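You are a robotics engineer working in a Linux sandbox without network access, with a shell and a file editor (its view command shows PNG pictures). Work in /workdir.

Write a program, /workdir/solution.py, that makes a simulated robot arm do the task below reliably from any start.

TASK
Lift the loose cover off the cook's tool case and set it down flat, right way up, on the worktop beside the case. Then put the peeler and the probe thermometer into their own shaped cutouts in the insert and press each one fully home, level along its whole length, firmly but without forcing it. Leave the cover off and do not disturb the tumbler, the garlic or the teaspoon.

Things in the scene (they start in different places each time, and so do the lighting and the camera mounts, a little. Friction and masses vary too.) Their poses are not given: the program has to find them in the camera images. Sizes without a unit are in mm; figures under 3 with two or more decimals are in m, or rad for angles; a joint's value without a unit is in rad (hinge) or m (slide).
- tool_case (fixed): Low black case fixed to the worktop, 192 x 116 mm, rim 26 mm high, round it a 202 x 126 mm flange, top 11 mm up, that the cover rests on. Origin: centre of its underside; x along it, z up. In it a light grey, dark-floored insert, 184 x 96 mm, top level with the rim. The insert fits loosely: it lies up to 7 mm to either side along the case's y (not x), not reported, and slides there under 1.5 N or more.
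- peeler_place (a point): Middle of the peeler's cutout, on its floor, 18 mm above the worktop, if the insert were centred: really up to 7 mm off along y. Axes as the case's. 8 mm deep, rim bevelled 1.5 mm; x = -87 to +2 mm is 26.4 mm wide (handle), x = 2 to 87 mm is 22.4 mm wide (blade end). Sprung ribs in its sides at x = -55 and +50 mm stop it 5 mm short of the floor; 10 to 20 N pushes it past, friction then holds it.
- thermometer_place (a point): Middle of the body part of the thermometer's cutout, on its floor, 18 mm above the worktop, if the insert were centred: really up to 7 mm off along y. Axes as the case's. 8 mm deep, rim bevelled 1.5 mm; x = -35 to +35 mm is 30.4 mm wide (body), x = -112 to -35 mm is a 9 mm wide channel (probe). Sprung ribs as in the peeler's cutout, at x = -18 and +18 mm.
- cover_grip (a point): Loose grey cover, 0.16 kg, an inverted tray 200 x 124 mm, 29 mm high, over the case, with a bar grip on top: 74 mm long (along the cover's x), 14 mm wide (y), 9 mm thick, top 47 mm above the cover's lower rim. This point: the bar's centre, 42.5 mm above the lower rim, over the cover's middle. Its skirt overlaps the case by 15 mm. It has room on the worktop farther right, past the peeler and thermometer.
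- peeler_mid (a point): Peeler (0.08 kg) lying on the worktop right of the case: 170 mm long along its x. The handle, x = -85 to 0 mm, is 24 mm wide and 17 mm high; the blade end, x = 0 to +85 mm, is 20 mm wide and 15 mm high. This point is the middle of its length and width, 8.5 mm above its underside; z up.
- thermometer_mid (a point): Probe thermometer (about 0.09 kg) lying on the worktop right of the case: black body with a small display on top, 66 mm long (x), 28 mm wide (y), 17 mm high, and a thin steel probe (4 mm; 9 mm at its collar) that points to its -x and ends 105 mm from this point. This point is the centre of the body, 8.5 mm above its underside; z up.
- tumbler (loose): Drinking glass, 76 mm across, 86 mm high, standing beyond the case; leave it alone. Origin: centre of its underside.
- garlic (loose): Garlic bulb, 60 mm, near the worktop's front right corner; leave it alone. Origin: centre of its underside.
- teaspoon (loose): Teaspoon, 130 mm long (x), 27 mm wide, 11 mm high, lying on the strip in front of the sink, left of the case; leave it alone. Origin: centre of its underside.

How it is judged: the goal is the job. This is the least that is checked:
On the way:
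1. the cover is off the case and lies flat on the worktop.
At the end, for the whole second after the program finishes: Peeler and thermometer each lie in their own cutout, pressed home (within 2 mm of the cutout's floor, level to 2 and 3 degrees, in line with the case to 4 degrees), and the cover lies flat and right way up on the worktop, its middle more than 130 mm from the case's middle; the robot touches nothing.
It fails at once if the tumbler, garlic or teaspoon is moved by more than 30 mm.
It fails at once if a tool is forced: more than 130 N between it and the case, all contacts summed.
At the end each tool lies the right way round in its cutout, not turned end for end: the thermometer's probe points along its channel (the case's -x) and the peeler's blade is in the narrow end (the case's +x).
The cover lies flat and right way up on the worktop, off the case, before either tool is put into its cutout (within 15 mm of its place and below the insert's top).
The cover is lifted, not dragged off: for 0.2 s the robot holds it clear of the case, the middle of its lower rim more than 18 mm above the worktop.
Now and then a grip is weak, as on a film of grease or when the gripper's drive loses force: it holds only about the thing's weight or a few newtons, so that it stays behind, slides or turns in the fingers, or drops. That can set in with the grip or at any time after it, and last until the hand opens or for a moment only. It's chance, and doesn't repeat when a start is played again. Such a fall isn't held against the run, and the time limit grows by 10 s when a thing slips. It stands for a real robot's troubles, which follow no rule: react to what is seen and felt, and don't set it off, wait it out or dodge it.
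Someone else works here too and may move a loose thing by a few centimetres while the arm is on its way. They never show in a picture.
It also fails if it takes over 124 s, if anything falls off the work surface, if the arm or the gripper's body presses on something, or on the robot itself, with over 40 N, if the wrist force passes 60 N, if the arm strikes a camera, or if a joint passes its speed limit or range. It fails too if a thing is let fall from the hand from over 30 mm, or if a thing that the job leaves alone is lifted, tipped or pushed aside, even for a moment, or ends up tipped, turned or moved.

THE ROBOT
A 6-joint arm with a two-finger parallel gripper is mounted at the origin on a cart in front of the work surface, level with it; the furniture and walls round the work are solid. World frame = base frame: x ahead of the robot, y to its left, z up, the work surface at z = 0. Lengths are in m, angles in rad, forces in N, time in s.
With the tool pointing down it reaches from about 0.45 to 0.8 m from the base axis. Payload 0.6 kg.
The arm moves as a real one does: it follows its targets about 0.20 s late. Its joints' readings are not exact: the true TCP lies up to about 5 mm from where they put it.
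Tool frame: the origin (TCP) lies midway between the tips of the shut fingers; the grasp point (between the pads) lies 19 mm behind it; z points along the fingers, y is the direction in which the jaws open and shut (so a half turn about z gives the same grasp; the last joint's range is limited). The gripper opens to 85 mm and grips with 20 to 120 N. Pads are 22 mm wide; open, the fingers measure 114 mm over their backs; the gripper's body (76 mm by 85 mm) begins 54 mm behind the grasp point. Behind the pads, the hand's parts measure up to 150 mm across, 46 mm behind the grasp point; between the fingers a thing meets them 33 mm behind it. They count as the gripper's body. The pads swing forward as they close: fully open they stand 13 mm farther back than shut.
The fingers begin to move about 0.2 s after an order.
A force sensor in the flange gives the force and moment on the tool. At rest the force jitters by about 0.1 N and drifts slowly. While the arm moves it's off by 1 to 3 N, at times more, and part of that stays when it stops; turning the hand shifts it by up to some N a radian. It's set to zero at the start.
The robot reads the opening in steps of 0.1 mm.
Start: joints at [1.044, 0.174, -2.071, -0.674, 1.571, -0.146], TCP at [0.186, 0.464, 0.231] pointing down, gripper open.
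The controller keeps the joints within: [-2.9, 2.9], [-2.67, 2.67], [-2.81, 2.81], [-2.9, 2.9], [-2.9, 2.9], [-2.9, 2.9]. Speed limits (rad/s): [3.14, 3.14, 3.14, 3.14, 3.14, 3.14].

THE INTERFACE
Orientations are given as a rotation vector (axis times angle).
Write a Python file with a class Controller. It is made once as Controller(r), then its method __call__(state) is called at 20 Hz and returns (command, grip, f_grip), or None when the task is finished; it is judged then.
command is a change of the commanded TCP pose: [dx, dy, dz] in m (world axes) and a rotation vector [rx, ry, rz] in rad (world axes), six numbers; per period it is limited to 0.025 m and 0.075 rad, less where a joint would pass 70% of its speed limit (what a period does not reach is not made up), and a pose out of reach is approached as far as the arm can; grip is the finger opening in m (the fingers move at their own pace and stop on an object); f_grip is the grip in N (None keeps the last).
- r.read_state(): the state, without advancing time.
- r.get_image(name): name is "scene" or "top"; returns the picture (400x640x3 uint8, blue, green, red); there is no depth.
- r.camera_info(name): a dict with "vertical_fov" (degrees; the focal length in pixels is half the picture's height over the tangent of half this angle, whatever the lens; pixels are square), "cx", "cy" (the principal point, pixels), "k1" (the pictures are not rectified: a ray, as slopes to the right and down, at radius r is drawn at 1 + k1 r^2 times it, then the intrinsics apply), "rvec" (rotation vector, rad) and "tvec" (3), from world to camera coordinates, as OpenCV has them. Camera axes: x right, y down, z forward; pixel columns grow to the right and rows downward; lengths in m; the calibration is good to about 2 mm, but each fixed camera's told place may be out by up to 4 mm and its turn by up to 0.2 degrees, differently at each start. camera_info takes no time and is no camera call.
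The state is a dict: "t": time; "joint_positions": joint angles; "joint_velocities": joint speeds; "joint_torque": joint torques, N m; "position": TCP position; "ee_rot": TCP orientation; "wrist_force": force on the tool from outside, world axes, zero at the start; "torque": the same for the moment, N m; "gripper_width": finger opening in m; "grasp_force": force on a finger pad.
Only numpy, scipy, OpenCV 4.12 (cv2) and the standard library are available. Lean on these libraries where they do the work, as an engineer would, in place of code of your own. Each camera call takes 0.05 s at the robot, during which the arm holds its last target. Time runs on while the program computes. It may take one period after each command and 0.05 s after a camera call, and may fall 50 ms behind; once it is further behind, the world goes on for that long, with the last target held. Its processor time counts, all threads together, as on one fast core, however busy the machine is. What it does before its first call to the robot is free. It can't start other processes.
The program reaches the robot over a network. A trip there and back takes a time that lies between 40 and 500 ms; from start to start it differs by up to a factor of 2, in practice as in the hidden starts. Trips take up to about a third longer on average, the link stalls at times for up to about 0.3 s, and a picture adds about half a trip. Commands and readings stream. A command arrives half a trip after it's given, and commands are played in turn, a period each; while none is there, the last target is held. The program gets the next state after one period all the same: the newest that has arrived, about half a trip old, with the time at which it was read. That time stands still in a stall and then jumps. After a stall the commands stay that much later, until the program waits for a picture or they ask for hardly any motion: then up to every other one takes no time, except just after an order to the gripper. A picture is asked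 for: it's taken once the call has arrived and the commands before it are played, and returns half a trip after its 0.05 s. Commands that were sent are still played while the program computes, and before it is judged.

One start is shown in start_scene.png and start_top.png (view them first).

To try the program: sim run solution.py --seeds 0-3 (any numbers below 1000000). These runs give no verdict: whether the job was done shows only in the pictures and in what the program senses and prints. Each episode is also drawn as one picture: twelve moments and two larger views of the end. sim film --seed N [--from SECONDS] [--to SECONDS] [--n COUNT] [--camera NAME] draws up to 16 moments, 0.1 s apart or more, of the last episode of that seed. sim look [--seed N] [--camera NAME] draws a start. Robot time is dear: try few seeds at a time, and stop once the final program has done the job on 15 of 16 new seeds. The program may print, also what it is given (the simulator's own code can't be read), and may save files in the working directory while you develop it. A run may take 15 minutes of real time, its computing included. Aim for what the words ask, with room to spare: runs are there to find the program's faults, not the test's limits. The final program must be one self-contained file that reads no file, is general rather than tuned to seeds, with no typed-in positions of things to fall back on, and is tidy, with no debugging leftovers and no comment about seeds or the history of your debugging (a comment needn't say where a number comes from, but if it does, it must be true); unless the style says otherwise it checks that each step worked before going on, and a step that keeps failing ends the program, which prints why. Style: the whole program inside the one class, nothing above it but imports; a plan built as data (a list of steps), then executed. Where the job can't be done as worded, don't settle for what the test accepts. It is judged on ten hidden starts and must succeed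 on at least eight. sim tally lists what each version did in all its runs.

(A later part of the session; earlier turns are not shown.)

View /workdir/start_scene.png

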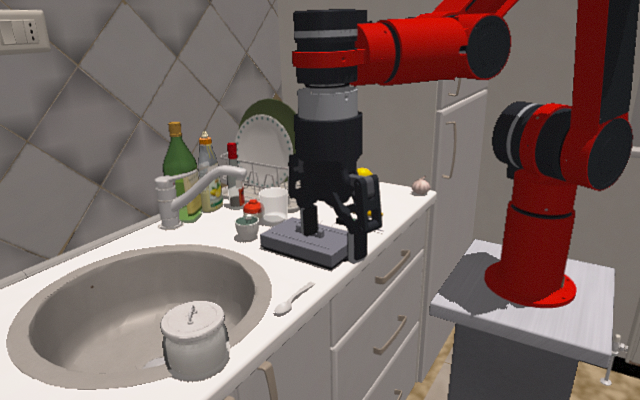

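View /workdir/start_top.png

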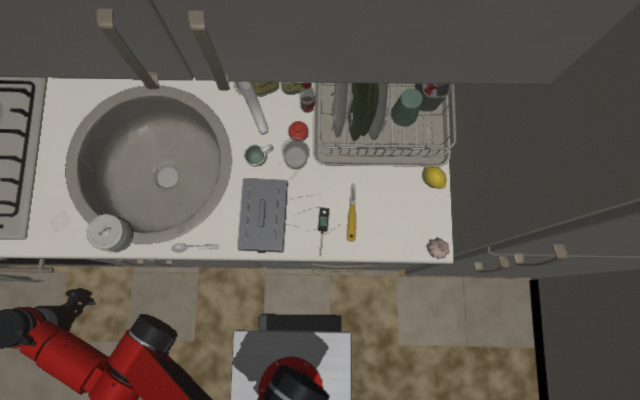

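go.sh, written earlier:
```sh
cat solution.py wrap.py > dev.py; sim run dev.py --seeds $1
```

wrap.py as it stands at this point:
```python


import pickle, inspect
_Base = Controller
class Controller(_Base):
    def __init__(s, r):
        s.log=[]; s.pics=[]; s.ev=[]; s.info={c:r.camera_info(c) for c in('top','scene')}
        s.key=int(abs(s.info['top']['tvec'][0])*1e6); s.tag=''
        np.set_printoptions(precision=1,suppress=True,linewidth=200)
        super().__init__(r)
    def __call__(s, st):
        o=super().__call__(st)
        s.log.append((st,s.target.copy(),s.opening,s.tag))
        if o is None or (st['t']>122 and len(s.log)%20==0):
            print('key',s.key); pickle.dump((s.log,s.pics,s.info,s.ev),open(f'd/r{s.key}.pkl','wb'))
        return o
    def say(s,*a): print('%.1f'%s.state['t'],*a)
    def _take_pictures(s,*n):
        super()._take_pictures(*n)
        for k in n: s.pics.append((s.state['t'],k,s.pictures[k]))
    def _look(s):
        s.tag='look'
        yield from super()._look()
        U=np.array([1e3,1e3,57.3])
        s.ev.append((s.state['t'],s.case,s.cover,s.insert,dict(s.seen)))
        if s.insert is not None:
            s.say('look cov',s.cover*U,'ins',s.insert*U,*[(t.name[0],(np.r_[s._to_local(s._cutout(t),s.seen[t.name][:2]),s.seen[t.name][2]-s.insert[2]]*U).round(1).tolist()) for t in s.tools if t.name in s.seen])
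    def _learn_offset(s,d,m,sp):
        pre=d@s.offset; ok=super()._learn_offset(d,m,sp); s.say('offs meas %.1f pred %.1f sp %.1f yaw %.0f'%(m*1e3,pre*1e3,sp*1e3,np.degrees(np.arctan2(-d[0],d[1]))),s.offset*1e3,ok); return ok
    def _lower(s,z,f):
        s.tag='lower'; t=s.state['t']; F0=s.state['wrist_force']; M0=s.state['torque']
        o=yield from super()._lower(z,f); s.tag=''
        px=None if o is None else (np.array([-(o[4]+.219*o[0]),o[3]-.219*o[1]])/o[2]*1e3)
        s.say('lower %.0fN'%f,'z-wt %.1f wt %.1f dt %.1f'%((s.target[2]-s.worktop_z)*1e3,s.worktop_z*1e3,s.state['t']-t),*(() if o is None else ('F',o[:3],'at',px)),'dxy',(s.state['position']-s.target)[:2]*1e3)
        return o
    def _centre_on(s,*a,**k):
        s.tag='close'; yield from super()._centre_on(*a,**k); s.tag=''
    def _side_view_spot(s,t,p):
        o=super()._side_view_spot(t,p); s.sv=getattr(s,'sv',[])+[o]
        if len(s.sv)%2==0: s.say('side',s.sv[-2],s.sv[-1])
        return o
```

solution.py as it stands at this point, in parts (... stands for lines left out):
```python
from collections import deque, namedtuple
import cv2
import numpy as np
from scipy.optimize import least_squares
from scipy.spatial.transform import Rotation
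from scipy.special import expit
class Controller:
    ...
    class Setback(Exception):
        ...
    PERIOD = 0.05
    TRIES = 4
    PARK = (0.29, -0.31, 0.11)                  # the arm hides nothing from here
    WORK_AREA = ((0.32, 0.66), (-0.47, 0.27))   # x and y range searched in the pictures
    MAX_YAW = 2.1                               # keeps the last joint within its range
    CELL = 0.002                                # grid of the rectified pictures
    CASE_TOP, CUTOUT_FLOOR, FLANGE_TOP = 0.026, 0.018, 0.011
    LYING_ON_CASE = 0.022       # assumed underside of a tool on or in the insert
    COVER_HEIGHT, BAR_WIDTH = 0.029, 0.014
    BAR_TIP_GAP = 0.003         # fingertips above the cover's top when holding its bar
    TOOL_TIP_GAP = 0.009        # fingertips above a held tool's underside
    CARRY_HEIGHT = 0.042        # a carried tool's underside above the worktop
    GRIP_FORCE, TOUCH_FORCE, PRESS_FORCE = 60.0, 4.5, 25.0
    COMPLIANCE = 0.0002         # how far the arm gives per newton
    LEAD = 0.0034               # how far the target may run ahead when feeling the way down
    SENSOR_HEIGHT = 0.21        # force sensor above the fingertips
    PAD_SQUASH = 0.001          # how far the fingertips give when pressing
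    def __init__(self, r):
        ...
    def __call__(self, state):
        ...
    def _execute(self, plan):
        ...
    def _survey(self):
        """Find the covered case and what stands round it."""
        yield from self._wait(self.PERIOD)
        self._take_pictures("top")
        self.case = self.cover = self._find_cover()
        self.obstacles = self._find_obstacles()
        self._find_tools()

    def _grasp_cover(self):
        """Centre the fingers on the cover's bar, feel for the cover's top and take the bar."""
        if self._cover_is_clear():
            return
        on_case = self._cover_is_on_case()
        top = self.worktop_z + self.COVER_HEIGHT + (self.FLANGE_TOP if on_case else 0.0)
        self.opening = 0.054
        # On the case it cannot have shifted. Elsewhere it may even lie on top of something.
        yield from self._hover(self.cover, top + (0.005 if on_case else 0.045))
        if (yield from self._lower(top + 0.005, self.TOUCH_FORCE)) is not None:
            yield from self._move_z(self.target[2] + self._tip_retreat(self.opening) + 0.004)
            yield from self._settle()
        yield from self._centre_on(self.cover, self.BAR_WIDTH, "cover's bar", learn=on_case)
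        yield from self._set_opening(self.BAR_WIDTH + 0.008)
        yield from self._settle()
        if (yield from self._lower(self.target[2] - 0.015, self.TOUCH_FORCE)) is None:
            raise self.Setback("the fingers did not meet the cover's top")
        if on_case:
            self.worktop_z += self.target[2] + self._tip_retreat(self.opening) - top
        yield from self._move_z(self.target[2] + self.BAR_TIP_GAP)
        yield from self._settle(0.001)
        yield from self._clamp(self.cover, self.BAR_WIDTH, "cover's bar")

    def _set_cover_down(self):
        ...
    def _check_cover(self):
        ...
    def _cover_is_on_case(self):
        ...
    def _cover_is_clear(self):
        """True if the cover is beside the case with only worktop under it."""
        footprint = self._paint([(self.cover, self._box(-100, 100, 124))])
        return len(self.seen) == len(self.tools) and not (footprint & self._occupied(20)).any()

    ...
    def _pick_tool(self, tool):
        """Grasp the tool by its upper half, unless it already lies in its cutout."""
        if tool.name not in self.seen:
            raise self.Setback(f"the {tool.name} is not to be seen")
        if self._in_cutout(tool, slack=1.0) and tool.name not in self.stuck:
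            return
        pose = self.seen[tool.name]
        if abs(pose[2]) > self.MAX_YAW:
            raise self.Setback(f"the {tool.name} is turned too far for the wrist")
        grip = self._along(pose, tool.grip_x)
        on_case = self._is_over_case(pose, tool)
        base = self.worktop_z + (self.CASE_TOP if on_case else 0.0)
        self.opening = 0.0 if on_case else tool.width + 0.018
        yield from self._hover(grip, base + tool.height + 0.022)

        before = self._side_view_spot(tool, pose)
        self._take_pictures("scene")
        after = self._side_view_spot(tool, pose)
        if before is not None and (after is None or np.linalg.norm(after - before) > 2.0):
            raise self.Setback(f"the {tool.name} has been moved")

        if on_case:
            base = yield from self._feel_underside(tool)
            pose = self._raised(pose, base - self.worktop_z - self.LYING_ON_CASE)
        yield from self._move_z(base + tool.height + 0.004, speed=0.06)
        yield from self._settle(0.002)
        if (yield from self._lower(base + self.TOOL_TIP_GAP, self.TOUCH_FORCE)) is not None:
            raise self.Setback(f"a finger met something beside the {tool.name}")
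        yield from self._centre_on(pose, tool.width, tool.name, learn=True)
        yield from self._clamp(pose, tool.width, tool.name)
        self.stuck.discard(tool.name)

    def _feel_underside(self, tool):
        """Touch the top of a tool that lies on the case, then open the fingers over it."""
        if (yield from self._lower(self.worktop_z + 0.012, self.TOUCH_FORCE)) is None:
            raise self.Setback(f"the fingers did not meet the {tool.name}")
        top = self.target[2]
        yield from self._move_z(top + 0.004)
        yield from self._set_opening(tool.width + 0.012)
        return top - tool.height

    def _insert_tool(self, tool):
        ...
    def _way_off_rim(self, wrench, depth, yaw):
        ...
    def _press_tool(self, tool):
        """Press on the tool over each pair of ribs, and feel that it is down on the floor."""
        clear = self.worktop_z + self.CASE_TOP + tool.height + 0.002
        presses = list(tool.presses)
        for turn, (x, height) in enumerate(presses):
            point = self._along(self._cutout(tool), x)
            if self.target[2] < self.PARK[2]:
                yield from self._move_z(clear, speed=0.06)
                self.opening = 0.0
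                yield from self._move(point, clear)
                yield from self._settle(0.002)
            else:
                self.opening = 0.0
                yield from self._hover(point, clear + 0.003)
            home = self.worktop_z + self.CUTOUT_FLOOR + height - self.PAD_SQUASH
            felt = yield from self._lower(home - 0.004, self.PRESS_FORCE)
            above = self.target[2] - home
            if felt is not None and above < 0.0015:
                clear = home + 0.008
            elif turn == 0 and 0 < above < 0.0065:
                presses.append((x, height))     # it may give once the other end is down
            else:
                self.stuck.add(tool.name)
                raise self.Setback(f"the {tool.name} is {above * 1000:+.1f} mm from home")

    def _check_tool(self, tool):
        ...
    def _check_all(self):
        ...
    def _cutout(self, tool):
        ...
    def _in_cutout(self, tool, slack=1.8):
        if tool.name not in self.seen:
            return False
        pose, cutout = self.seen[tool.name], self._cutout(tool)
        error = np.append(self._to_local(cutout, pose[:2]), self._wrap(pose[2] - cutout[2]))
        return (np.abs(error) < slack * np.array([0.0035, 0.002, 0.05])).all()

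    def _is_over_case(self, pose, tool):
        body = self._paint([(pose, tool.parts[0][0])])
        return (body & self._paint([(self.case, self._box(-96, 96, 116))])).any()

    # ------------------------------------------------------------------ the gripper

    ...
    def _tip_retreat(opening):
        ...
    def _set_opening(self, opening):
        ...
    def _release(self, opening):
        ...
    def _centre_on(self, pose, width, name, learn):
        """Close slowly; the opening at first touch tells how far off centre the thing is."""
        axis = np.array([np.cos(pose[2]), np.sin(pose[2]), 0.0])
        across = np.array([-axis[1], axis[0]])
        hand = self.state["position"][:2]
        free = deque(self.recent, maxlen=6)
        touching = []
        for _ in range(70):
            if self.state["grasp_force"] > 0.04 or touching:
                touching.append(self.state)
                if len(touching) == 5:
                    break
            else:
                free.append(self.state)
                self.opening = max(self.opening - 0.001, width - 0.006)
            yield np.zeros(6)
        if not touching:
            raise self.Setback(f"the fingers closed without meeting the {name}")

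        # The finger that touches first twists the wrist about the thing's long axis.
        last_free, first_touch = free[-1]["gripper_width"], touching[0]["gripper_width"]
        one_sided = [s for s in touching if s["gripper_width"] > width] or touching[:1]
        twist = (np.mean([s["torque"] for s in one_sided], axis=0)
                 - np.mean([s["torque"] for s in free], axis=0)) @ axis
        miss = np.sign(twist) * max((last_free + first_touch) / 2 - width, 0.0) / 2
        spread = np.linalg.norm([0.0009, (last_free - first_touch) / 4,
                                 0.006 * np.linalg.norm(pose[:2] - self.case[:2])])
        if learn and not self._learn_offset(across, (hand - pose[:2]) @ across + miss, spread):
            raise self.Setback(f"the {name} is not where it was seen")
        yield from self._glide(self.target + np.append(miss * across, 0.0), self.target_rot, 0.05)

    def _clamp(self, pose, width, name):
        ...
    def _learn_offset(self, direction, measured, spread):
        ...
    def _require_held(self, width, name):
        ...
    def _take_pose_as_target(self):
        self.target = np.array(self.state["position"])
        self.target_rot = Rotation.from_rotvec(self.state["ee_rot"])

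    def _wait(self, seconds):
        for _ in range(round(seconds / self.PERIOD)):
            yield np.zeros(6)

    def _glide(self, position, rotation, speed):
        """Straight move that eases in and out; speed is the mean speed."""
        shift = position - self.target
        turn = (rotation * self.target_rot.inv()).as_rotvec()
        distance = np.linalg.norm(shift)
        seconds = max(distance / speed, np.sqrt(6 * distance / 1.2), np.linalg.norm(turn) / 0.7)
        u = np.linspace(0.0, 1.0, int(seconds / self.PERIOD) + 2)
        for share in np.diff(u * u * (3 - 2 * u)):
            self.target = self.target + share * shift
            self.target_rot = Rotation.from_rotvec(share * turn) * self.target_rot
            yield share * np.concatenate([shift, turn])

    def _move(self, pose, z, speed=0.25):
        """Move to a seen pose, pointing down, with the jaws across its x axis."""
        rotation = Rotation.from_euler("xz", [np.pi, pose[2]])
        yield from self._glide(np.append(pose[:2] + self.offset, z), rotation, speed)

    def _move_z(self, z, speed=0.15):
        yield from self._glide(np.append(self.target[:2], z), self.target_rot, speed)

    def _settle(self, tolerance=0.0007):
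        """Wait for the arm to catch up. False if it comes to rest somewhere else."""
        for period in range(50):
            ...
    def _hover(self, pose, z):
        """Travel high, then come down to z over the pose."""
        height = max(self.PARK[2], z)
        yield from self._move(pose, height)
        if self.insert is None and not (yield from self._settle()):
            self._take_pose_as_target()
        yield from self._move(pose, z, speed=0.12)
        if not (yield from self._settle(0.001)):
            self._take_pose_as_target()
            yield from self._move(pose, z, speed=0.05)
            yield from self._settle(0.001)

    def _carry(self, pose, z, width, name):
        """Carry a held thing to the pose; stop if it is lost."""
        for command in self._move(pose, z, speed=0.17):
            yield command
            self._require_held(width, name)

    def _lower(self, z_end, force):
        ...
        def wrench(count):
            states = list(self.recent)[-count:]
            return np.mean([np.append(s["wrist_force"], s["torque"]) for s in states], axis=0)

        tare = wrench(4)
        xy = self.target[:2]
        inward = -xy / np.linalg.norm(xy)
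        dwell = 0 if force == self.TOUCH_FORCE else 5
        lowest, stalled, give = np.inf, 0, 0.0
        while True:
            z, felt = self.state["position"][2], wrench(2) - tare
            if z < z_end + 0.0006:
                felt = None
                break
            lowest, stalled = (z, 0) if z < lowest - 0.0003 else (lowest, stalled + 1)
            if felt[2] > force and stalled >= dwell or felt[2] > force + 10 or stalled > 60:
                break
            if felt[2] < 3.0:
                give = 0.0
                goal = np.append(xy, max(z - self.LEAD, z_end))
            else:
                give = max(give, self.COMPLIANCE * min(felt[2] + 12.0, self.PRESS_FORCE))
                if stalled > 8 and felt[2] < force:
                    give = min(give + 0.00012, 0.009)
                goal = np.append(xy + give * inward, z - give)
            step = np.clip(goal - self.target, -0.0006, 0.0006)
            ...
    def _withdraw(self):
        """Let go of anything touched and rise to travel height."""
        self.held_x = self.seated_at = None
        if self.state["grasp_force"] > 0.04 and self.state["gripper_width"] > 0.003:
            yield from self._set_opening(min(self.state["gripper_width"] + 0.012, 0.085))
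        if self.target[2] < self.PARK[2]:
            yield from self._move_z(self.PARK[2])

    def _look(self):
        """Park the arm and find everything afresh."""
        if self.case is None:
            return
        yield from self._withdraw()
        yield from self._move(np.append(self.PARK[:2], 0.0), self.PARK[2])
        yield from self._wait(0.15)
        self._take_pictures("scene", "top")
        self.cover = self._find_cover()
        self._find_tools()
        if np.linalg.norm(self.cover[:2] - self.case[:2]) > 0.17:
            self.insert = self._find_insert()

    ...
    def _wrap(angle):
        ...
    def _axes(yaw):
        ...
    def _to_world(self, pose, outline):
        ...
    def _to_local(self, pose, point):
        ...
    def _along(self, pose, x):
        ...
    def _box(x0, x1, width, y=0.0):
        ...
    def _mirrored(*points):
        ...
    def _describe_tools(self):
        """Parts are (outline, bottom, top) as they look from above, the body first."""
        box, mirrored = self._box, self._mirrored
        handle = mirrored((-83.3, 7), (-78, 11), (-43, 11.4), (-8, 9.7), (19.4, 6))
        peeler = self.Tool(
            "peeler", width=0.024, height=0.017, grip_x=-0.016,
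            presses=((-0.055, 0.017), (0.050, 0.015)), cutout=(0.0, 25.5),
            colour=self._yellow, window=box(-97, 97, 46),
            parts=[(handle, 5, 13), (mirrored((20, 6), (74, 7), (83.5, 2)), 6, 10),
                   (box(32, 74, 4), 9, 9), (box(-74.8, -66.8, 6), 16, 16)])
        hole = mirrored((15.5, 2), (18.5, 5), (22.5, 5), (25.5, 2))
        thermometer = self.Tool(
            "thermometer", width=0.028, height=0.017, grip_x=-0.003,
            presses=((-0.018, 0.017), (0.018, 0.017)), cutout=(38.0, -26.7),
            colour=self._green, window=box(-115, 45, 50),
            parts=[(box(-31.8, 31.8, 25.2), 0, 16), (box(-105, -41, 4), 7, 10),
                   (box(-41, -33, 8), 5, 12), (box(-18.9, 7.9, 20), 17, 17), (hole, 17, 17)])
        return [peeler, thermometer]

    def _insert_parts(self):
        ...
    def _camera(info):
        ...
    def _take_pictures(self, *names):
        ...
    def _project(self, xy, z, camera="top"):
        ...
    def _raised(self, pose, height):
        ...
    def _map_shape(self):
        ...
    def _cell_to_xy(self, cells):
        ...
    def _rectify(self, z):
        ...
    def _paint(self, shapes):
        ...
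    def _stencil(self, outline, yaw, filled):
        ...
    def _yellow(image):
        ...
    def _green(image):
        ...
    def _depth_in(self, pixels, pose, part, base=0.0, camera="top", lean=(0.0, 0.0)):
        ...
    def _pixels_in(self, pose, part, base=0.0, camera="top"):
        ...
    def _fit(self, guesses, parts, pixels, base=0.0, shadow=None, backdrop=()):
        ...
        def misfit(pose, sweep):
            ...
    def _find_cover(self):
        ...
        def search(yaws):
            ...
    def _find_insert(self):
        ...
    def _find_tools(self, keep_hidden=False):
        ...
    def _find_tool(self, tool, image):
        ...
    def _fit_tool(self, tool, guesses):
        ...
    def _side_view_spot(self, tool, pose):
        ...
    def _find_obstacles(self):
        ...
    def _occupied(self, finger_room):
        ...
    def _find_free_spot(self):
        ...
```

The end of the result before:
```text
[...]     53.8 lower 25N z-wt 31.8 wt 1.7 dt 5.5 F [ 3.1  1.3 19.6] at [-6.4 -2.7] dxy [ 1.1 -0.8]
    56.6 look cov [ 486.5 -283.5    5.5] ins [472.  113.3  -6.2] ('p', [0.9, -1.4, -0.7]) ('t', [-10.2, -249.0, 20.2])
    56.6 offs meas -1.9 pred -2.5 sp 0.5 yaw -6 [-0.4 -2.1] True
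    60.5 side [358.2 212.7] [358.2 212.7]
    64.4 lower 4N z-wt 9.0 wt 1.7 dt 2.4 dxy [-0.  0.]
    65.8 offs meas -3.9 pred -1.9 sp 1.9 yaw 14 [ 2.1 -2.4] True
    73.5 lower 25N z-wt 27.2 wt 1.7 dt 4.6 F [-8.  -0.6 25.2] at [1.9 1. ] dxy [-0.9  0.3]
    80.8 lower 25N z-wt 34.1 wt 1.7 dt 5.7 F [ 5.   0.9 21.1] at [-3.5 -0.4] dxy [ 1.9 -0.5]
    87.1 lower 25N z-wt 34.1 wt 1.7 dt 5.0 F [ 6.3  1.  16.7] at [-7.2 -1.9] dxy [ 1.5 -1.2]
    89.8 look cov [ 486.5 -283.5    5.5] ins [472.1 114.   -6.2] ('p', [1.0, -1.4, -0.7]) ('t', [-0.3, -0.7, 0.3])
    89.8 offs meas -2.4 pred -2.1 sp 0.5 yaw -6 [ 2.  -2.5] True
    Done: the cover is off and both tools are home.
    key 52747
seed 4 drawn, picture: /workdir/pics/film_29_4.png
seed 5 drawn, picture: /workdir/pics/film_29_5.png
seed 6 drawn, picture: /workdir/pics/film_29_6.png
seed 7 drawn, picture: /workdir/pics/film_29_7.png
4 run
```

```bash
cd /workdir; cat > ed.py <<'E'
class Ed:
    def __init__(s,f):s.f=f;s.s=open(f).read()
    def between(s,a,b,new):
        i=s.s.index(a);j=s.s.index(b,i);s.s=s.s[:i]+new+s.s[j:]
    def rep(s,a,b):
        assert a in s.s,a
        s.s=s.s.replace(a,b)
    def save(s):open(s.f,'w').write(s.s)
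E
python3 - <<'E'
from ed import Ed
e=Ed('solution.py');rep,between=e.rep,e.between
rep('''                goal = np.append(xy + give * inward, z - give)
''','''                slid = max((xy - self.state["position"][:2]) @ inward, 0.0)
                goal = np.append(xy + max(give - slid, 0.0) * inward, z - give)
''')
rep("0.006 * np.linalg.norm(pose[:2] - self.case[:2])","0.01 * np.linalg.norm(pose[:2] - self.case[:2])")
between('        handle = mirrored','        hole = ','''        handle = mirrored((-83.3, 7), (-78, 11), (-43, 11.4), (-8, 9.7), (19.4, 6))
        blade = mirrored((20, 6), (74, 7), (83.5, 2))
        parts = [(handle, 5, 13), (blade, 6, 10),
                 (box(32, 74, 4), 9, 9), (box(-74.8, -66.8, 6), 16, 16)]
        for outline, _, _ in parts:             # what is seen of it lies a little askew
            outline[:, 1] -= 0.8 + 0.013 * outline[:, 0]
        peeler = self.Tool(
            "peeler", width=0.024, height=0.017, grip_x=-0.016,
            presses=((-0.055, 0.017), (0.050, 0.015)), cutout=(0.0, 25.5),
            colour=self._yellow, window=box(-97, 97, 46), parts=parts)
''')
rep("hole = mirrored","button = mirrored");rep("(hole, 17, 17)","(button, 17, 17)")
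rep('''        self.obstacles = self._find_obstacles()
        self._find_tools()
''','''        self._find_tools()
        self.obstacles = self._find_obstacles()
        yield from self._move(self.case, self.PARK[2])
        if not (yield from self._settle()):     # the start pose is not quite the arm's target
            self._take_pose_as_target()
''')
rep('''        self._find_tools()
        movable''','        movable')
rep('''        if self.insert is None and not (yield from self._settle()):
            self._take_pose_as_target()
''','')
rep('''        height = max(self.PARK[2], z)
        yield from self._move(pose, height)
''','''        yield from self._move(pose, self.PARK[2])
''')
between('            if self.target[2] < self.PARK[2]:\n                yield from self._move_z(clear','            home = ','''            if self.target[2] < self.PARK[2] - 0.01:
                yield from self._move_z(clear, speed=0.06)
                yield from self._move(point, clear)
                self.opening = 0.0
                yield from self._settle(0.002)
            else:
                self.opening = 0.0
                yield from self._hover(point, clear + 0.003)
            yield from self._set_opening(0.0)
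''')
between('    def _glide(','    def _move_z','''    def _glide(self, position, rotation, speed, bow=0.0):
        """Move at a mean speed, easing in and out, on a line bowed toward -x by this much."""
        shift = position - self.target
        turn = (rotation * self.target_rot.inv()).as_rotvec()
        distance = np.linalg.norm(shift)
        seconds = max(distance / speed, np.sqrt(6 * distance / 1.2), np.linalg.norm(turn) / 0.7)
        u = np.linspace(0.0, 1.0, int(seconds / self.PERIOD) + 2)
        done = u * u * (3 - 2 * u)
        for share, bowing in zip(np.diff(done), np.diff(4 * done * (1 - done))):
            step = share * shift - [bowing * bow, 0.0, 0.0]
            self.target = self.target + step
            self.target_rot = Rotation.from_rotvec(share * turn) * self.target_rot
            yield np.append(step, share * turn)

    def _move(self, pose, z, speed=0.25, bow=0.0):
        """Move to a seen pose, pointing down, with the jaws across its x axis."""
        rotation = Rotation.from_euler("xz", [np.pi, pose[2]])
        yield from self._glide(np.append(pose[:2] + self.offset, z), rotation, speed, bow)

''')
rep('''        """Carry a held thing to the pose; stop if it is lost."""
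        for command in self._move(pose, z, speed=0.17):''','''        """Carry a held thing, swerving away from the tumbler's side; stop if it is lost."""
        bow = 0.07 * abs(pose[1] - self.target[1])
        for command in self._move(pose, z, speed=0.17, bow=bow):''')
rep("self._occupied(20)","self._occupied(12)")
rep('''        self.opening = 0.0 if on_case else tool.width + 0.018
''','''        cramped = on_case or self._is_cramped(tool)
        opening = tool.width + (0.011 if cramped else 0.018)
        self.opening = 0.0 if on_case else opening
''')
rep('''            pose = self._raised(pose, base - self.worktop_z - self.LYING_ON_CASE)
        yield from self._move_z(base + tool.height + 0.004, speed=0.06)
        yield from self._settle(0.002)
''','''            pose = self._raised(pose, base - self.worktop_z - self.LYING_ON_CASE)
            yield from self._set_opening(opening)
        elif not cramped:
            yield from self._move_z(base + tool.height + 0.004, speed=0.06)
            yield from self._settle(0.002)
''')
rep('''        yield from self._set_opening(tool.width + 0.012)
''','''        yield from self._settle(0.001)
''')
rep("then open the fingers over it.","and tell how high it lies.")
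rep('''    def _is_over_case(''','''    def _is_cramped(self, tool):
        """True if the case, the cover or the other tool is close to where the fingers go."""
        grip = self._along(self.seen[tool.name], tool.grip_x)
        fingers = self._paint([(grip, self._box(-20, 20, tool.width * 1000 + 56))])
        others = [(self.case, self._box(-101, 101, 126)), (self.cover, self._box(-100, 100, 124))]
        others += [(self.seen[other.name], other.parts[0][0]) for other in self.tools
                   if other is not tool and other.name in self.seen]
        return (fingers & self._paint(others)).any()

    def _is_over_case(''')
e.save()
w=Ed('wrap.py');w.rep("        s.say('lower","        if s.state['t']-t>.5: s.say('lower");w.save()
E
sh go.sh 8-15 | grep -v -e side -e drawn
```

```text
seed 8: ran (92.3 s, 1.28 s of it while the program computed)
  peaks (forces smoothed over 0.04 s; joint_speed as a share of its limit): {'wrist_N': 35.89, 'joint_speed': 0.3}; upsets: ['peeler was moved 16 mm at 15.5 s']
  printed:
    8.6 offs meas -2.9 pred 0.0 sp 0.9 yaw 7 [ 0.3 -2.8] True
    11.0 lower 4N z-wt 40.9 wt 0.0 dt 1.5 F [-1.6 -0.7  4.8] at [-5.4 31.9] dxy [1.6 0.2]
    21.8 lower 4N z-wt 31.5 wt 1.7 dt 3.8 F [-1.1  0.9  5.7] at [ 0.7 -2.4] dxy [ 1.4 -1.1]
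    24.5 look cov [ 472.2 -277.     0.3] ins [462.1 123.8   6.5] ('p', [-6.0, -217.2, -14.8]) ('t', [-72.1, -254.2, -13.4])
    33.0 lower 4N z-wt 9.0 wt 1.7 dt 2.7 dxy [-0.  0.]
    34.6 offs meas -4.0 pred -2.7 sp 2.1 yaw -8 [-0.9 -3.1] True
    42.1 lower 25N z-wt 27.2 wt 1.7 dt 4.6 F [-6.1  0.4 26.2] at [-0.9 -3.3] dxy [-0.6 -0.4]
    48.2 lower 25N z-wt 34.3 wt 1.7 dt 3.8 F [-6.2 -0.8 25.9] at [11.2  1.8] dxy [2.7 0.4]
    54.7 lower 25N z-wt 31.7 wt 1.7 dt 4.7 F [-6.   0.5 25.1] at [ 0.3 -0.6] dxy [1.7 0.2]
    57.6 look cov [ 472.2 -277.1    0.3] ins [462.2 122.6   6.5] ('p', [1.1, 0.1, 0.1]) ('t', [-72.1, -253.0, -13.4])
    57.6 offs meas -2.6 pred -3.0 sp 0.5 yaw 6 [-1.2 -2.8] True
    65.9 lower 4N z-wt 9.0 wt 1.7 dt 2.7 dxy [-0.  0.]
    67.6 offs meas -2.1 pred -2.9 sp 2.9 yaw -7 [-0.8 -2.8] True
    75.5 lower 25N z-wt 27.2 wt 1.7 dt 4.7 F [-5.6  0.7 25.6] at [-2.5  4. ] dxy [-0.9 -0.3]
    82.1 lower 25N z-wt 34.0 wt 1.7 dt 4.4 F [-7.5  0.4 25.1] at [5.5 0.5] dxy [2.1 0.1]
    86.3 lower 25N z-wt 34.0 wt 1.7 dt 2.8 F [-15.9  -1.6  25.5] at [6.2 0.3] dxy [1.5 0.1]
    89.0 look cov [ 472.2 -277.1    0.3] ins [462.3 122.1   6.5] ('p', [1.2, 0.1, 0.2]) ('t', [-0.4, -0.6, -0.3])
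    89.0 offs meas -1.9 pred -2.6 sp 0.5 yaw 6 [-1.2 -2.5] True
    Done: the cover is off and both tools are home.
    key 4761
seed 9: ran (86.59 s, 2.05 s of it while the program computed)
  peaks (forces smoothed over 0.04 s; joint_speed as a share of its limit): {'wrist_N': 39.78, 'joint_speed': 0.31}; upsets: ['peeler was moved 22 mm at 15.3 s']
  printed:
    8.5 offs meas -2.9 pred 0.0 sp 0.9 yaw 6 [ 0.3 -2.8] True
    10.9 lower 4N z-wt 40.9 wt 0.0 dt 1.4 F [-2.1 -0.5  4.8] at [11.1 31.5] dxy [1.4 0.1]
    20.9 lower 4N z-wt 31.5 wt 1.7 dt 3.4 F [-1.2  1.2  4.9] at [  2.9 -14.6] dxy [ 1.2 -0.9]
    23.4 look cov [ 485.1 -274.6    0.2] ins [482.4  88.6   6.3] ('p', [-43.4, -274.7, -19.7]) ('t', [-64.5, -133.6, -11.6])
    31.3 lower 4N z-wt 9.0 wt 1.7 dt 2.4 dxy [-0.  0.]
    32.6 offs meas -7.0 pred -2.7 sp 2.7 yaw -13 [-3.  -3.5] True
    40.3 lower 25N z-wt 27.2 wt 1.7 dt 4.4 F [-9.6 -2.5 25.3] at [2.2 0.4] dxy [-0.1 -0.2]
    45.9 lower 25N z-wt 34.3 wt 1.7 dt 3.2 F [-11.3  -0.1  25.4] at [11.5  0.2] dxy [2.4 0.1]
    50.4 lower 25N z-wt 31.7 wt 1.7 dt 2.9 F [-16.9  -2.2  25.2] at [ 6.8 -1.2] dxy [1.  0.1]
    53.2 look cov [ 485.1 -274.6    0.3] ins [482.4  88.6   6.3] ('p', [1.6, -0.2, 0.4]) ('t', [-64.5, -133.6, -11.6])
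    53.2 offs meas -3.5 pred -3.1 sp 0.5 yaw 6 [-2.7 -3.8] True
    61.7 lower 4N z-wt 9.0 wt 1.7 dt 2.5 dxy [-0. -0.]
    63.2 offs meas -4.9 pred -4.0 sp 1.8 yaw -5 [-3.4 -3.9] True
    71.3 lower 25N z-wt 27.3 wt 1.7 dt 5.6 F [-3.5 -0.2 26.9] at [-5.1  2.4] dxy [-0.3 -0.2]
    76.7 lower 25N z-wt 34.0 wt 1.7 dt 3.2 F [-15.7  -0.2  25.4] at [10.7  0. ] dxy [ 1.7 -0.2]
    80.7 lower 25N z-wt 33.9 wt 1.7 dt 2.7 F [-22.4  -1.2  32.9] at [ 5.3 -1.5] dxy [0.5 0. ]
    83.3 look cov [ 485.  -269.4    0.1] ins [482.4  88.2   6.3] ('p', [1.5, -0.1, 0.3]) ('t', [-0.6, -0.5, 0.1])
    83.3 offs meas -3.1 pred -3.5 sp 0.5 yaw 6 [-3.7 -3.7] True
    Done: the cover is off and both tools are home.
    key 63076
seed 10: ran (76.4 s, 1.42 s of it while the program computed)
  peaks (forces smoothed over 0.04 s; joint_speed as a share of its limit): {'wrist_N': 40.14, 'joint_speed': 0.33}
  printed:
    8.0 offs meas -2.9 pred 0.0 sp 0.9 yaw -8 [-0.4 -2.8] True
    9.9 lower 4N z-wt 40.9 wt 0.0 dt 1.2 F [-3.1 -0.2  7.4] at [12.6 19.3] dxy [1.3 0. ]
    18.5 lower 4N z-wt 31.5 wt 1.7 dt 2.8 F [-1.4  1.   5.7] at [ 8.6 -6.8] dxy [ 1.6 -1.3]
    20.9 look cov [ 477.  -270.5    0.1] ins [479.6  81.9  -8.2] ('p', [31.7, -260.8, 11.6]) ('t', [-12.7, -119.8, -2.6])
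    27.4 lower 4N z-wt 9.0 wt 1.7 dt 1.9 dxy [-0.  0.]
    28.6 offs meas -6.6 pred -2.8 sp 2.5 yaw 3 [ 1.8 -3.5] True
    35.8 lower 25N z-wt 27.2 wt 1.7 dt 3.7 F [-6.3 -0.5 26.9] at [ 0.7 -1.4] dxy [-0.8  0.3]
    40.5 lower 25N z-wt 34.4 wt 1.7 dt 2.7 F [-10.   -0.2  25.2] at [8.2 1.2] dxy [2.6 0.7]
    46.3 lower 25N z-wt 31.8 wt 1.7 dt 4.2 F [-4.5  1.8 25.1] at [ 0.2 -2.1] dxy [1.9 0.3]
    49.0 look cov [ 476.9 -270.5    0.1] ins [479.8  83.8  -8.2] ('p', [1.6, -0.7, 0.2]) ('t', [-12.7, -121.8, -2.7])
    49.0 offs meas -4.8 pred -3.2 sp 0.5 yaw -8 [ 0.9 -4.5] True
    55.7 lower 4N z-wt 9.0 wt 1.7 dt 2.0 dxy [-0. -0.]
    57.2 offs meas -4.0 pred -4.3 sp 1.8 yaw -11 [ 1.  -4.5] True
    63.4 lower 25N z-wt 27.2 wt 1.7 dt 4.0 F [-4.2  1.  25.2] at [-5.6 -2.5] dxy [-0.5 -0. ]
    68.0 lower 25N z-wt 34.0 wt 1.7 dt 2.7 F [-14.8   0.3  26.1] at [6.4 1.6] dxy [1.9 0.3]
    71.2 lower 25N z-wt 34.0 wt 1.7 dt 2.0 F [-20.    1.3  26.6] at [ 6.7 -1.3] dxy [0.4 0.5]
    73.7 look cov [ 476.9 -270.4    0.1] ins [479.9  84.6  -8.2] ('p', [1.5, -0.6, 0.3]) ('t', [-0.2, -0.2, 0.4])
    73.7 offs meas -5.3 pred -4.3 sp 0.5 yaw -8 [ 0.8 -4.9] True
    Done: the cover is off and both tools are home.
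    key 44525
seed 11: ran (87.96 s, 1.44 s of it while the program computed)
  peaks (forces smoothed over 0.04 s; joint_speed as a share of its limit): {'wrist_N': 35.29, 'joint_speed': 0.33}
  printed:
    8.4 offs meas 2.3 pred 0.0 sp 0.9 yaw -11 [0.4 2.2] True
    10.6 lower 4N z-wt 40.9 wt 0.0 dt 1.4 F [-2.4  0.9  5.1] at [ 13.9 -25.5] dxy [1.8 0.2]
    20.8 lower 4N z-wt 31.5 wt 1.7 dt 3.5 F [-1.5  1.1  5.4] at [ 16.7 -14.7] dxy [ 1.3 -1. ]
    23.3 look cov [ 473.6 -286.4    0.4] ins [451.7  89.3 -10.9] ('p', [55.1, -281.6, 16.3]) ('t', [9.4, -135.4, 17.2])
    31.1 lower 4N z-wt 9.0 wt 1.7 dt 2.5 dxy [-0.  0.]
    32.2 offs meas -3.7 pred 2.1 sp 2.8 yaw 5 [4.1 1. ] True
    41.6 lower 25N z-wt 27.2 wt 1.7 dt 5.4 F [-3.6 -0.5 25.3] at [-2.7 -5.2] dxy [0.5 0.2]
    47.0 lower 25N z-wt 34.3 wt 1.7 dt 3.2 F [-10.1   1.   26.2] at [10.8 -1.5] dxy [2.  1.1]
    53.3 lower 25N z-wt 31.7 wt 1.7 dt 4.6 F [-6.7  1.4 25.4] at [0.8 0.4] dxy [1.9 0.7]
    56.0 look cov [ 474.5 -286.4    0.3] ins [452.4  93.  -10.9] ('p', [1.1, 0.8, 0.4]) ('t', [9.4, -139.2, 17.2])
    56.0 offs meas -3.1 pred 1.7 sp 0.5 yaw -11 [4.1 1. ] False
    64.3 lower 4N z-wt 9.0 wt 1.7 dt 2.7 dxy [-0. -0.]
    65.6 offs meas -2.8 pred 0.6 sp 2.0 yaw 6 [7.  0.1] True
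    71.7 lower 25N z-wt 25.0 wt 1.7 dt 3.5 dxy [-0. -0.]
    78.4 lower 25N z-wt 34.0 wt 1.7 dt 4.6 F [-3.5  0.7 25.3] at [ 3.8 -1.9] dxy [ 0.5 -0.3]
    82.3 lower 25N z-wt 34.0 wt 1.7 dt 2.6 F [-16.5   1.5  26.1] at [6.5 0. ] dxy [1.2 0.9]
    84.8 look cov [ 474.4 -286.4    0.3] ins [452.2  91.6 -10.9] ('p', [1.0, 0.8, -0.2]) ('t', [-0.5, -1.1, -0.8])
    Done: the cover is off and both tools are home.
    key 43348
seed 12: ran (82.08 s, 1.31 s of it while the program computed)
  peaks (forces smoothed over 0.04 s; joint_speed as a share of its limit): {'wrist_N': 36.53, 'joint_speed': 0.32}
  printed:
    8.0 offs meas -2.6 pred 0.0 sp 0.9 yaw -8 [-0.3 -2.5] True
    10.0 lower 4N z-wt 40.9 wt 0.0 dt 1.3 F [-1.9 -0.6  4.6] at [21.2 32.3] dxy [1.6 0.1]
    19.4 lower 4N z-wt 31.5 wt 1.7 dt 3.2 F [-1.1  1.   5.1] at [ 12.  -17.3] dxy [ 1.6 -1.2]
    21.9 look cov [ 476.5 -273.3   -0.2] ins [461.7 117.5  -7.5] ('p', [37.9, -303.7, -2.7]) ('t', [6.9, -169.4, 6.3])
    29.1 lower 4N z-wt 9.0 wt 1.7 dt 2.2 dxy [-0.  0.]
    30.3 offs meas -6.6 pred -2.5 sp 3.0 yaw -10 [-0.9 -2.8] True
    37.9 lower 25N z-wt 27.2 wt 1.7 dt 3.9 F [-8.1 -0.6 26.3] at [ 1.5 -1.2] dxy [-1.1  0.3]
    43.2 lower 25N z-wt 34.3 wt 1.7 dt 3.3 F [-6.7 -0.  25.7] at [10.6  3.8] dxy [2.8 1. ]
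    49.1 lower 25N z-wt 31.7 wt 1.7 dt 4.3 F [-6.4  2.1 25.2] at [-1.4  2. ] dxy [1.2 1.2]
    51.9 look cov [ 476.5 -273.3   -0.2] ins [462.1 120.9  -7.5] ('p', [1.2, -0.3, -0.4]) ('t', [6.9, -172.8, 6.3])
    51.9 offs meas -6.4 pred -2.8 sp 0.5 yaw -8 [-0.9 -5.5] True
    59.3 lower 4N z-wt 9.0 wt 1.7 dt 2.3 dxy [-0. -0.]
    60.8 offs meas -4.9 pred -5.5 sp 2.2 yaw -1 [-1.2 -5.4] True
    67.3 lower 25N z-wt 27.2 wt 1.7 dt 3.9 F [-6.4  0.2 26.1] at [-2.3 -0.9] dxy [-0.9 -0.5]
    73.1 lower 25N z-wt 34.0 wt 1.7 dt 3.8 F [-8.5  0.1 25.2] at [11.3 -1.5] dxy [2.1 0.5]
    76.6 lower 25N z-wt 33.9 wt 1.7 dt 2.2 F [-18.8   0.5  25.2] at [7.8 3.8] dxy [0.4 0.9]
    79.2 look cov [ 476.5 -273.3   -0.2] ins [462.1 120.7  -7.5] ('p', [1.3, -0.4, -0.0]) ('t', [-0.2, -0.6, 0.0])
    79.2 offs meas -5.8 pred -5.5 sp 0.5 yaw -8 [-1.3 -5.5] True
    Done: the cover is off and both tools are home.
    key 57525
seed 13: ran (92.88 s, 1.32 s of it while the program computed)
  peaks (forces smoothed over 0.04 s; joint_speed as a share of its limit): {'wrist_N': 40.48, 'joint_speed': 0.31}; upsets: ['peeler was moved 32 mm at 5.3 s']
  printed:
    8.6 offs meas -1.8 pred 0.0 sp 0.9 yaw -6 [-0.2 -1.8] True
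    11.1 lower 4N z-wt 40.9 wt 0.0 dt 1.5 F [-1.7 -0.3  4.8] at [-0.8 15.2] dxy [1.6 0.2]
    21.5 lower 4N z-wt 31.5 wt 1.7 dt 3.6 F [-0.8  1.4  5.5] at [-10.4 -22.8] dxy [ 0.7 -0.6]
    24.4 look cov [ 462.4 -288.1    0.3] ins [478.5 107.3  -5.6] ('p', [2.4, -318.3, -5.3]) ('t', [-12.2, -157.6, 6.0])
    32.7 lower 4N z-wt 9.0 wt 1.7 dt 2.7 dxy [-0.  0.]
    34.1 offs meas -4.5 pred -1.8 sp 3.1 yaw -11 [-0.8 -1.9] True
    42.1 lower 25N z-wt 27.2 wt 1.7 dt 4.5 F [-7.5 -0.6 25.8] at [-0.9 -3.3] dxy [-1.2  0.4]
    48.2 lower 25N z-wt 34.3 wt 1.7 dt 3.8 F [-6.8 -0.1 25.5] at [8.4 2.5] dxy [2.6 0.7]
    55.0 lower 25N z-wt 31.7 wt 1.7 dt 5.1 F [-4.9  2.1 25. ] at [ 2. -2.] dxy [1.7 0.6]
    57.8 look cov [ 462.6 -288.1    0.2] ins [478.8 109.7  -5.6] ('p', [1.5, -0.7, 0.0]) ('t', [-12.2, -159.9, 6.0])
    57.8 offs meas -4.0 pred -2.0 sp 0.5 yaw -6 [-0.6 -3.5] True
    66.3 lower 4N z-wt 9.0 wt 1.7 dt 2.8 dxy [-0. -0.]
    68.0 offs meas -3.8 pred -3.5 sp 2.1 yaw 0 [-0.5 -3.5] True
    76.2 lower 25N z-wt 27.2 wt 1.7 dt 5.6 F [-4.2  1.2 25.2] at [ 0.1 -4.6] dxy [-0.4  0. ]
    83.0 lower 25N z-wt 34.0 wt 1.7 dt 4.7 F [-7.5  0.3 25.4] at [ 6.7 -2.5] dxy [1.7 0.3]
    87.0 lower 25N z-wt 33.9 wt 1.7 dt 2.6 F [-21.6   0.3  27.9] at [11.2  1.3] dxy [0.5 0.6]
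    89.6 look cov [ 462.4 -288.1    0.3] ins [478.8 110.4  -5.6] ('p', [1.1, -0.6, 0.1]) ('t', [-0.2, -0.3, 0.4])
    89.6 offs meas -4.4 pred -3.6 sp 0.5 yaw -6 [-0.6 -3.9] True
    Done: the cover is off and both tools are home.
    key 21482
seed 14: ran (98.82 s, 4.11 s of it while the program computed)
  peaks (forces smoothed over 0.04 s; joint_speed as a share of its limit): {'wrist_N': 33.49, 'joint_speed': 0.26}
  printed:
    7.9 offs meas -6.9 pred 0.0 sp 0.9 yaw 8 [ 1.  -6.6] True
    10.1 lower 4N z-wt 40.9 wt 0.0 dt 1.3 F [-2.7 -0.6  5. ] at [19.6 28.7] dxy [1.1 0.1]
    19.7 lower 4N z-wt 31.5 wt 1.7 dt 3.3 F [-1.2  0.8  5.6] at [1.9 4. ] dxy [ 1.4 -1.1]
    22.2 look cov [ 468.7 -275.9    0.1] ins [473.6  94.6   8.4] ('t', [-64.6, -131.1, -16.7])
    22.2 s: try 1 to take the cover off failed: the cover does not lie clear of everything else
    23.8 look cov [ 468.7 -275.9    0.1] ins [473.6  94.6   8.4] ('t', [-64.5, -131.1, -16.7])
    34.5 lower 4N z-wt 34.0 wt 1.7 dt 6.9 dxy [-0. -0.]
    39.3 lower 4N z-wt 28.3 wt 1.7 dt 1.5 F [-1.8  0.4  4.5] at [ 6.1 33.5] dxy [ 1.  -0.7]
    47.0 lower 4N z-wt 31.4 wt 1.7 dt 3.2 F [-1.7  0.7  5.6] at [11.1  9.9] dxy [ 1.4 -0.9]
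    49.5 look cov [ 474.5 -251.5    0.3] ins [473.6  94.6   8.4] ('t', [-64.6, -131.1, -16.7])
    49.5 s: try 2 to take the cover off failed: the cover does not lie clear of everything else
    51.0 look cov [ 474.5 -251.5    0.3] ins [473.6  94.6   8.4] ('t', [-64.5, -131.1, -16.7])
    61.5 lower 4N z-wt 34.0 wt 1.7 dt 6.9 dxy [-0. -0.]
    66.3 lower 4N z-wt 28.3 wt 1.7 dt 1.6 F [-2.1  0.7  4.7] at [19.6 15.8] dxy [ 1.2 -0.8]
    73.5 lower 4N z-wt 31.4 wt 1.7 dt 3.2 F [-1.2  0.6  5.2] at [ 2.7 10.8] dxy [ 1.2 -0.8]
    76.0 look cov [ 476.4 -251.6    0.4] ins [473.6  94.6   8.4] ('t', [-64.6, -131.1, -16.7])
    76.0 s: try 3 to take the cover off failed: the cover does not lie clear of everything else
    77.8 look cov [ 476.5 -251.6    0.4] ins [473.6  94.6   8.4] ('t', [-64.6, -131.1, -16.7])
    88.5 lower 4N z-wt 34.0 wt 1.7 dt 7.1 dxy [-0.  0.]
    93.3 lower 4N z-wt 28.3 wt 1.7 dt 1.6 F [-1.9  0.9  5.5] at [2.2 9.7] dxy [ 1.1 -0.7]
    96.7 s: try 4 to take the cover off failed: the cover slipped out of the fingers
    Stopping: could not take the cover off in 4 tries.
    key 34718
seed 15: ran (109.99 s, 2.48 s of it while the program computed)
  peaks (forces smoothed over 0.04 s; joint_speed as a share of its limit): {'wrist_N': 38.15, 'joint_speed': 0.32}
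  printed:
    8.4 offs meas -2.4 pred 0.0 sp 0.9 yaw -10 [-0.4 -2.3] True
    10.8 lower 4N z-wt 40.9 wt 0.0 dt 1.4 F [-1.9 -0.   4.7] at [14.4 14. ] dxy [ 1.2 -0.2]
    20.4 lower 4N z-wt 31.5 wt 1.7 dt 3.2 F [-1.1  1.   4.7] at [ 16.3 -26.7] dxy [ 1.5 -1.2]
    22.9 look cov [ 476.8 -278.7    0.2] ins [471.7 114.4 -10.4] ('p', [61.9, -304.0, 13.4]) ('t', [6.0, -149.7, 6.5])
    30.4 lower 4N z-wt 9.0 wt 1.7 dt 2.3 dxy [-0.  0.]
    31.5 offs meas -7.6 pred -2.3 sp 3.0 yaw 3 [ 2.2 -3.2] True
    33.1 s: try 1 to put the peeler away failed: the peeler slipped out of the fingers
    34.9 look cov [ 476.8 -278.7    0.2] ins [471.7 114.4 -10.4] ('p', [61.7, -304.5, 15.1]) ('t', [6.0, -149.7, 6.5])
    42.4 lower 4N z-wt 9.0 wt 1.7 dt 2.3 dxy [-0.  0.]
    43.6 offs meas -7.2 pred -3.4 sp 3.0 yaw 5 [ 4.  -3.7] True
    52.2 lower 25N z-wt 27.2 wt 1.7 dt 5.1 F [-2.6 -1.  25.1] at [-4.4 -2.4] dxy [ 0.2 -0.2]
    57.8 lower 25N z-wt 34.3 wt 1.7 dt 3.5 F [-7.4  0.4 26.3] at [ 6.1 -2.4] dxy [2.7 1.1]
    64.4 lower 25N z-wt 31.7 wt 1.7 dt 5.0 F [-4.5  1.9 25.2] at [-0.8 -2.1] dxy [1.9 0.5]
    67.2 look cov [ 476.8 -278.7    0.2] ins [472.2 117.1 -10.4] ('p', [1.4, -0.8, -0.3]) ('t', [6.0, -152.4, 6.5])
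    67.2 offs meas -5.9 pred -3.0 sp 0.5 yaw -10 [ 1.5 -5.5] True
    74.8 lower 4N z-wt 9.0 wt 1.7 dt 2.2 dxy [-0. -0.]
    76.3 offs meas -4.7 pred -5.4 sp 2.1 yaw -4 [ 1.2 -5.4] True
    77.2 s: try 1 to put the thermometer away failed: the thermometer slipped out of the fingers
    79.2 look cov [ 476.8 -278.7    0.2] ins [472.2 117.1 -10.4] ('p', [1.1, -0.7, -0.1]) ('t', [6.0, -152.2, 6.0])
    86.7 lower 4N z-wt 9.0 wt 1.7 dt 2.2 dxy [-0. -0.]
    88.2 offs meas -5.0 pred -5.3 sp 2.0 yaw -4 [ 1.1 -5.4] True
    95.0 lower 25N z-wt 27.2 wt 1.7 dt 4.4 F [-4.4  0.4 25.4] at [-1.5 -1.1] dxy [-0.6 -0.2]
    100.9 lower 25N z-wt 34.0 wt 1.7 dt 3.9 F [-7.5  0.8 25.1] at [ 6.5 -1.2] dxy [2.3 0.7]
    104.4 lower 25N z-wt 33.9 wt 1.7 dt 2.2 F [-19.7   1.9  27.4] at [6.7 0.8] dxy [0.6 1.2]
    107.1 look cov [ 476.8 -278.7    0.2] ins [472.4 118.1 -10.4] ('p', [1.4, -0.7, -0.1]) ('t', [-0.3, -0.2, 0.5])
    107.1 offs meas -6.6 pred -5.1 sp 0.5 yaw -10 [-0.1 -5.8] True
    Done: the cover is off and both tools are home.
    key 59955
8 run
```

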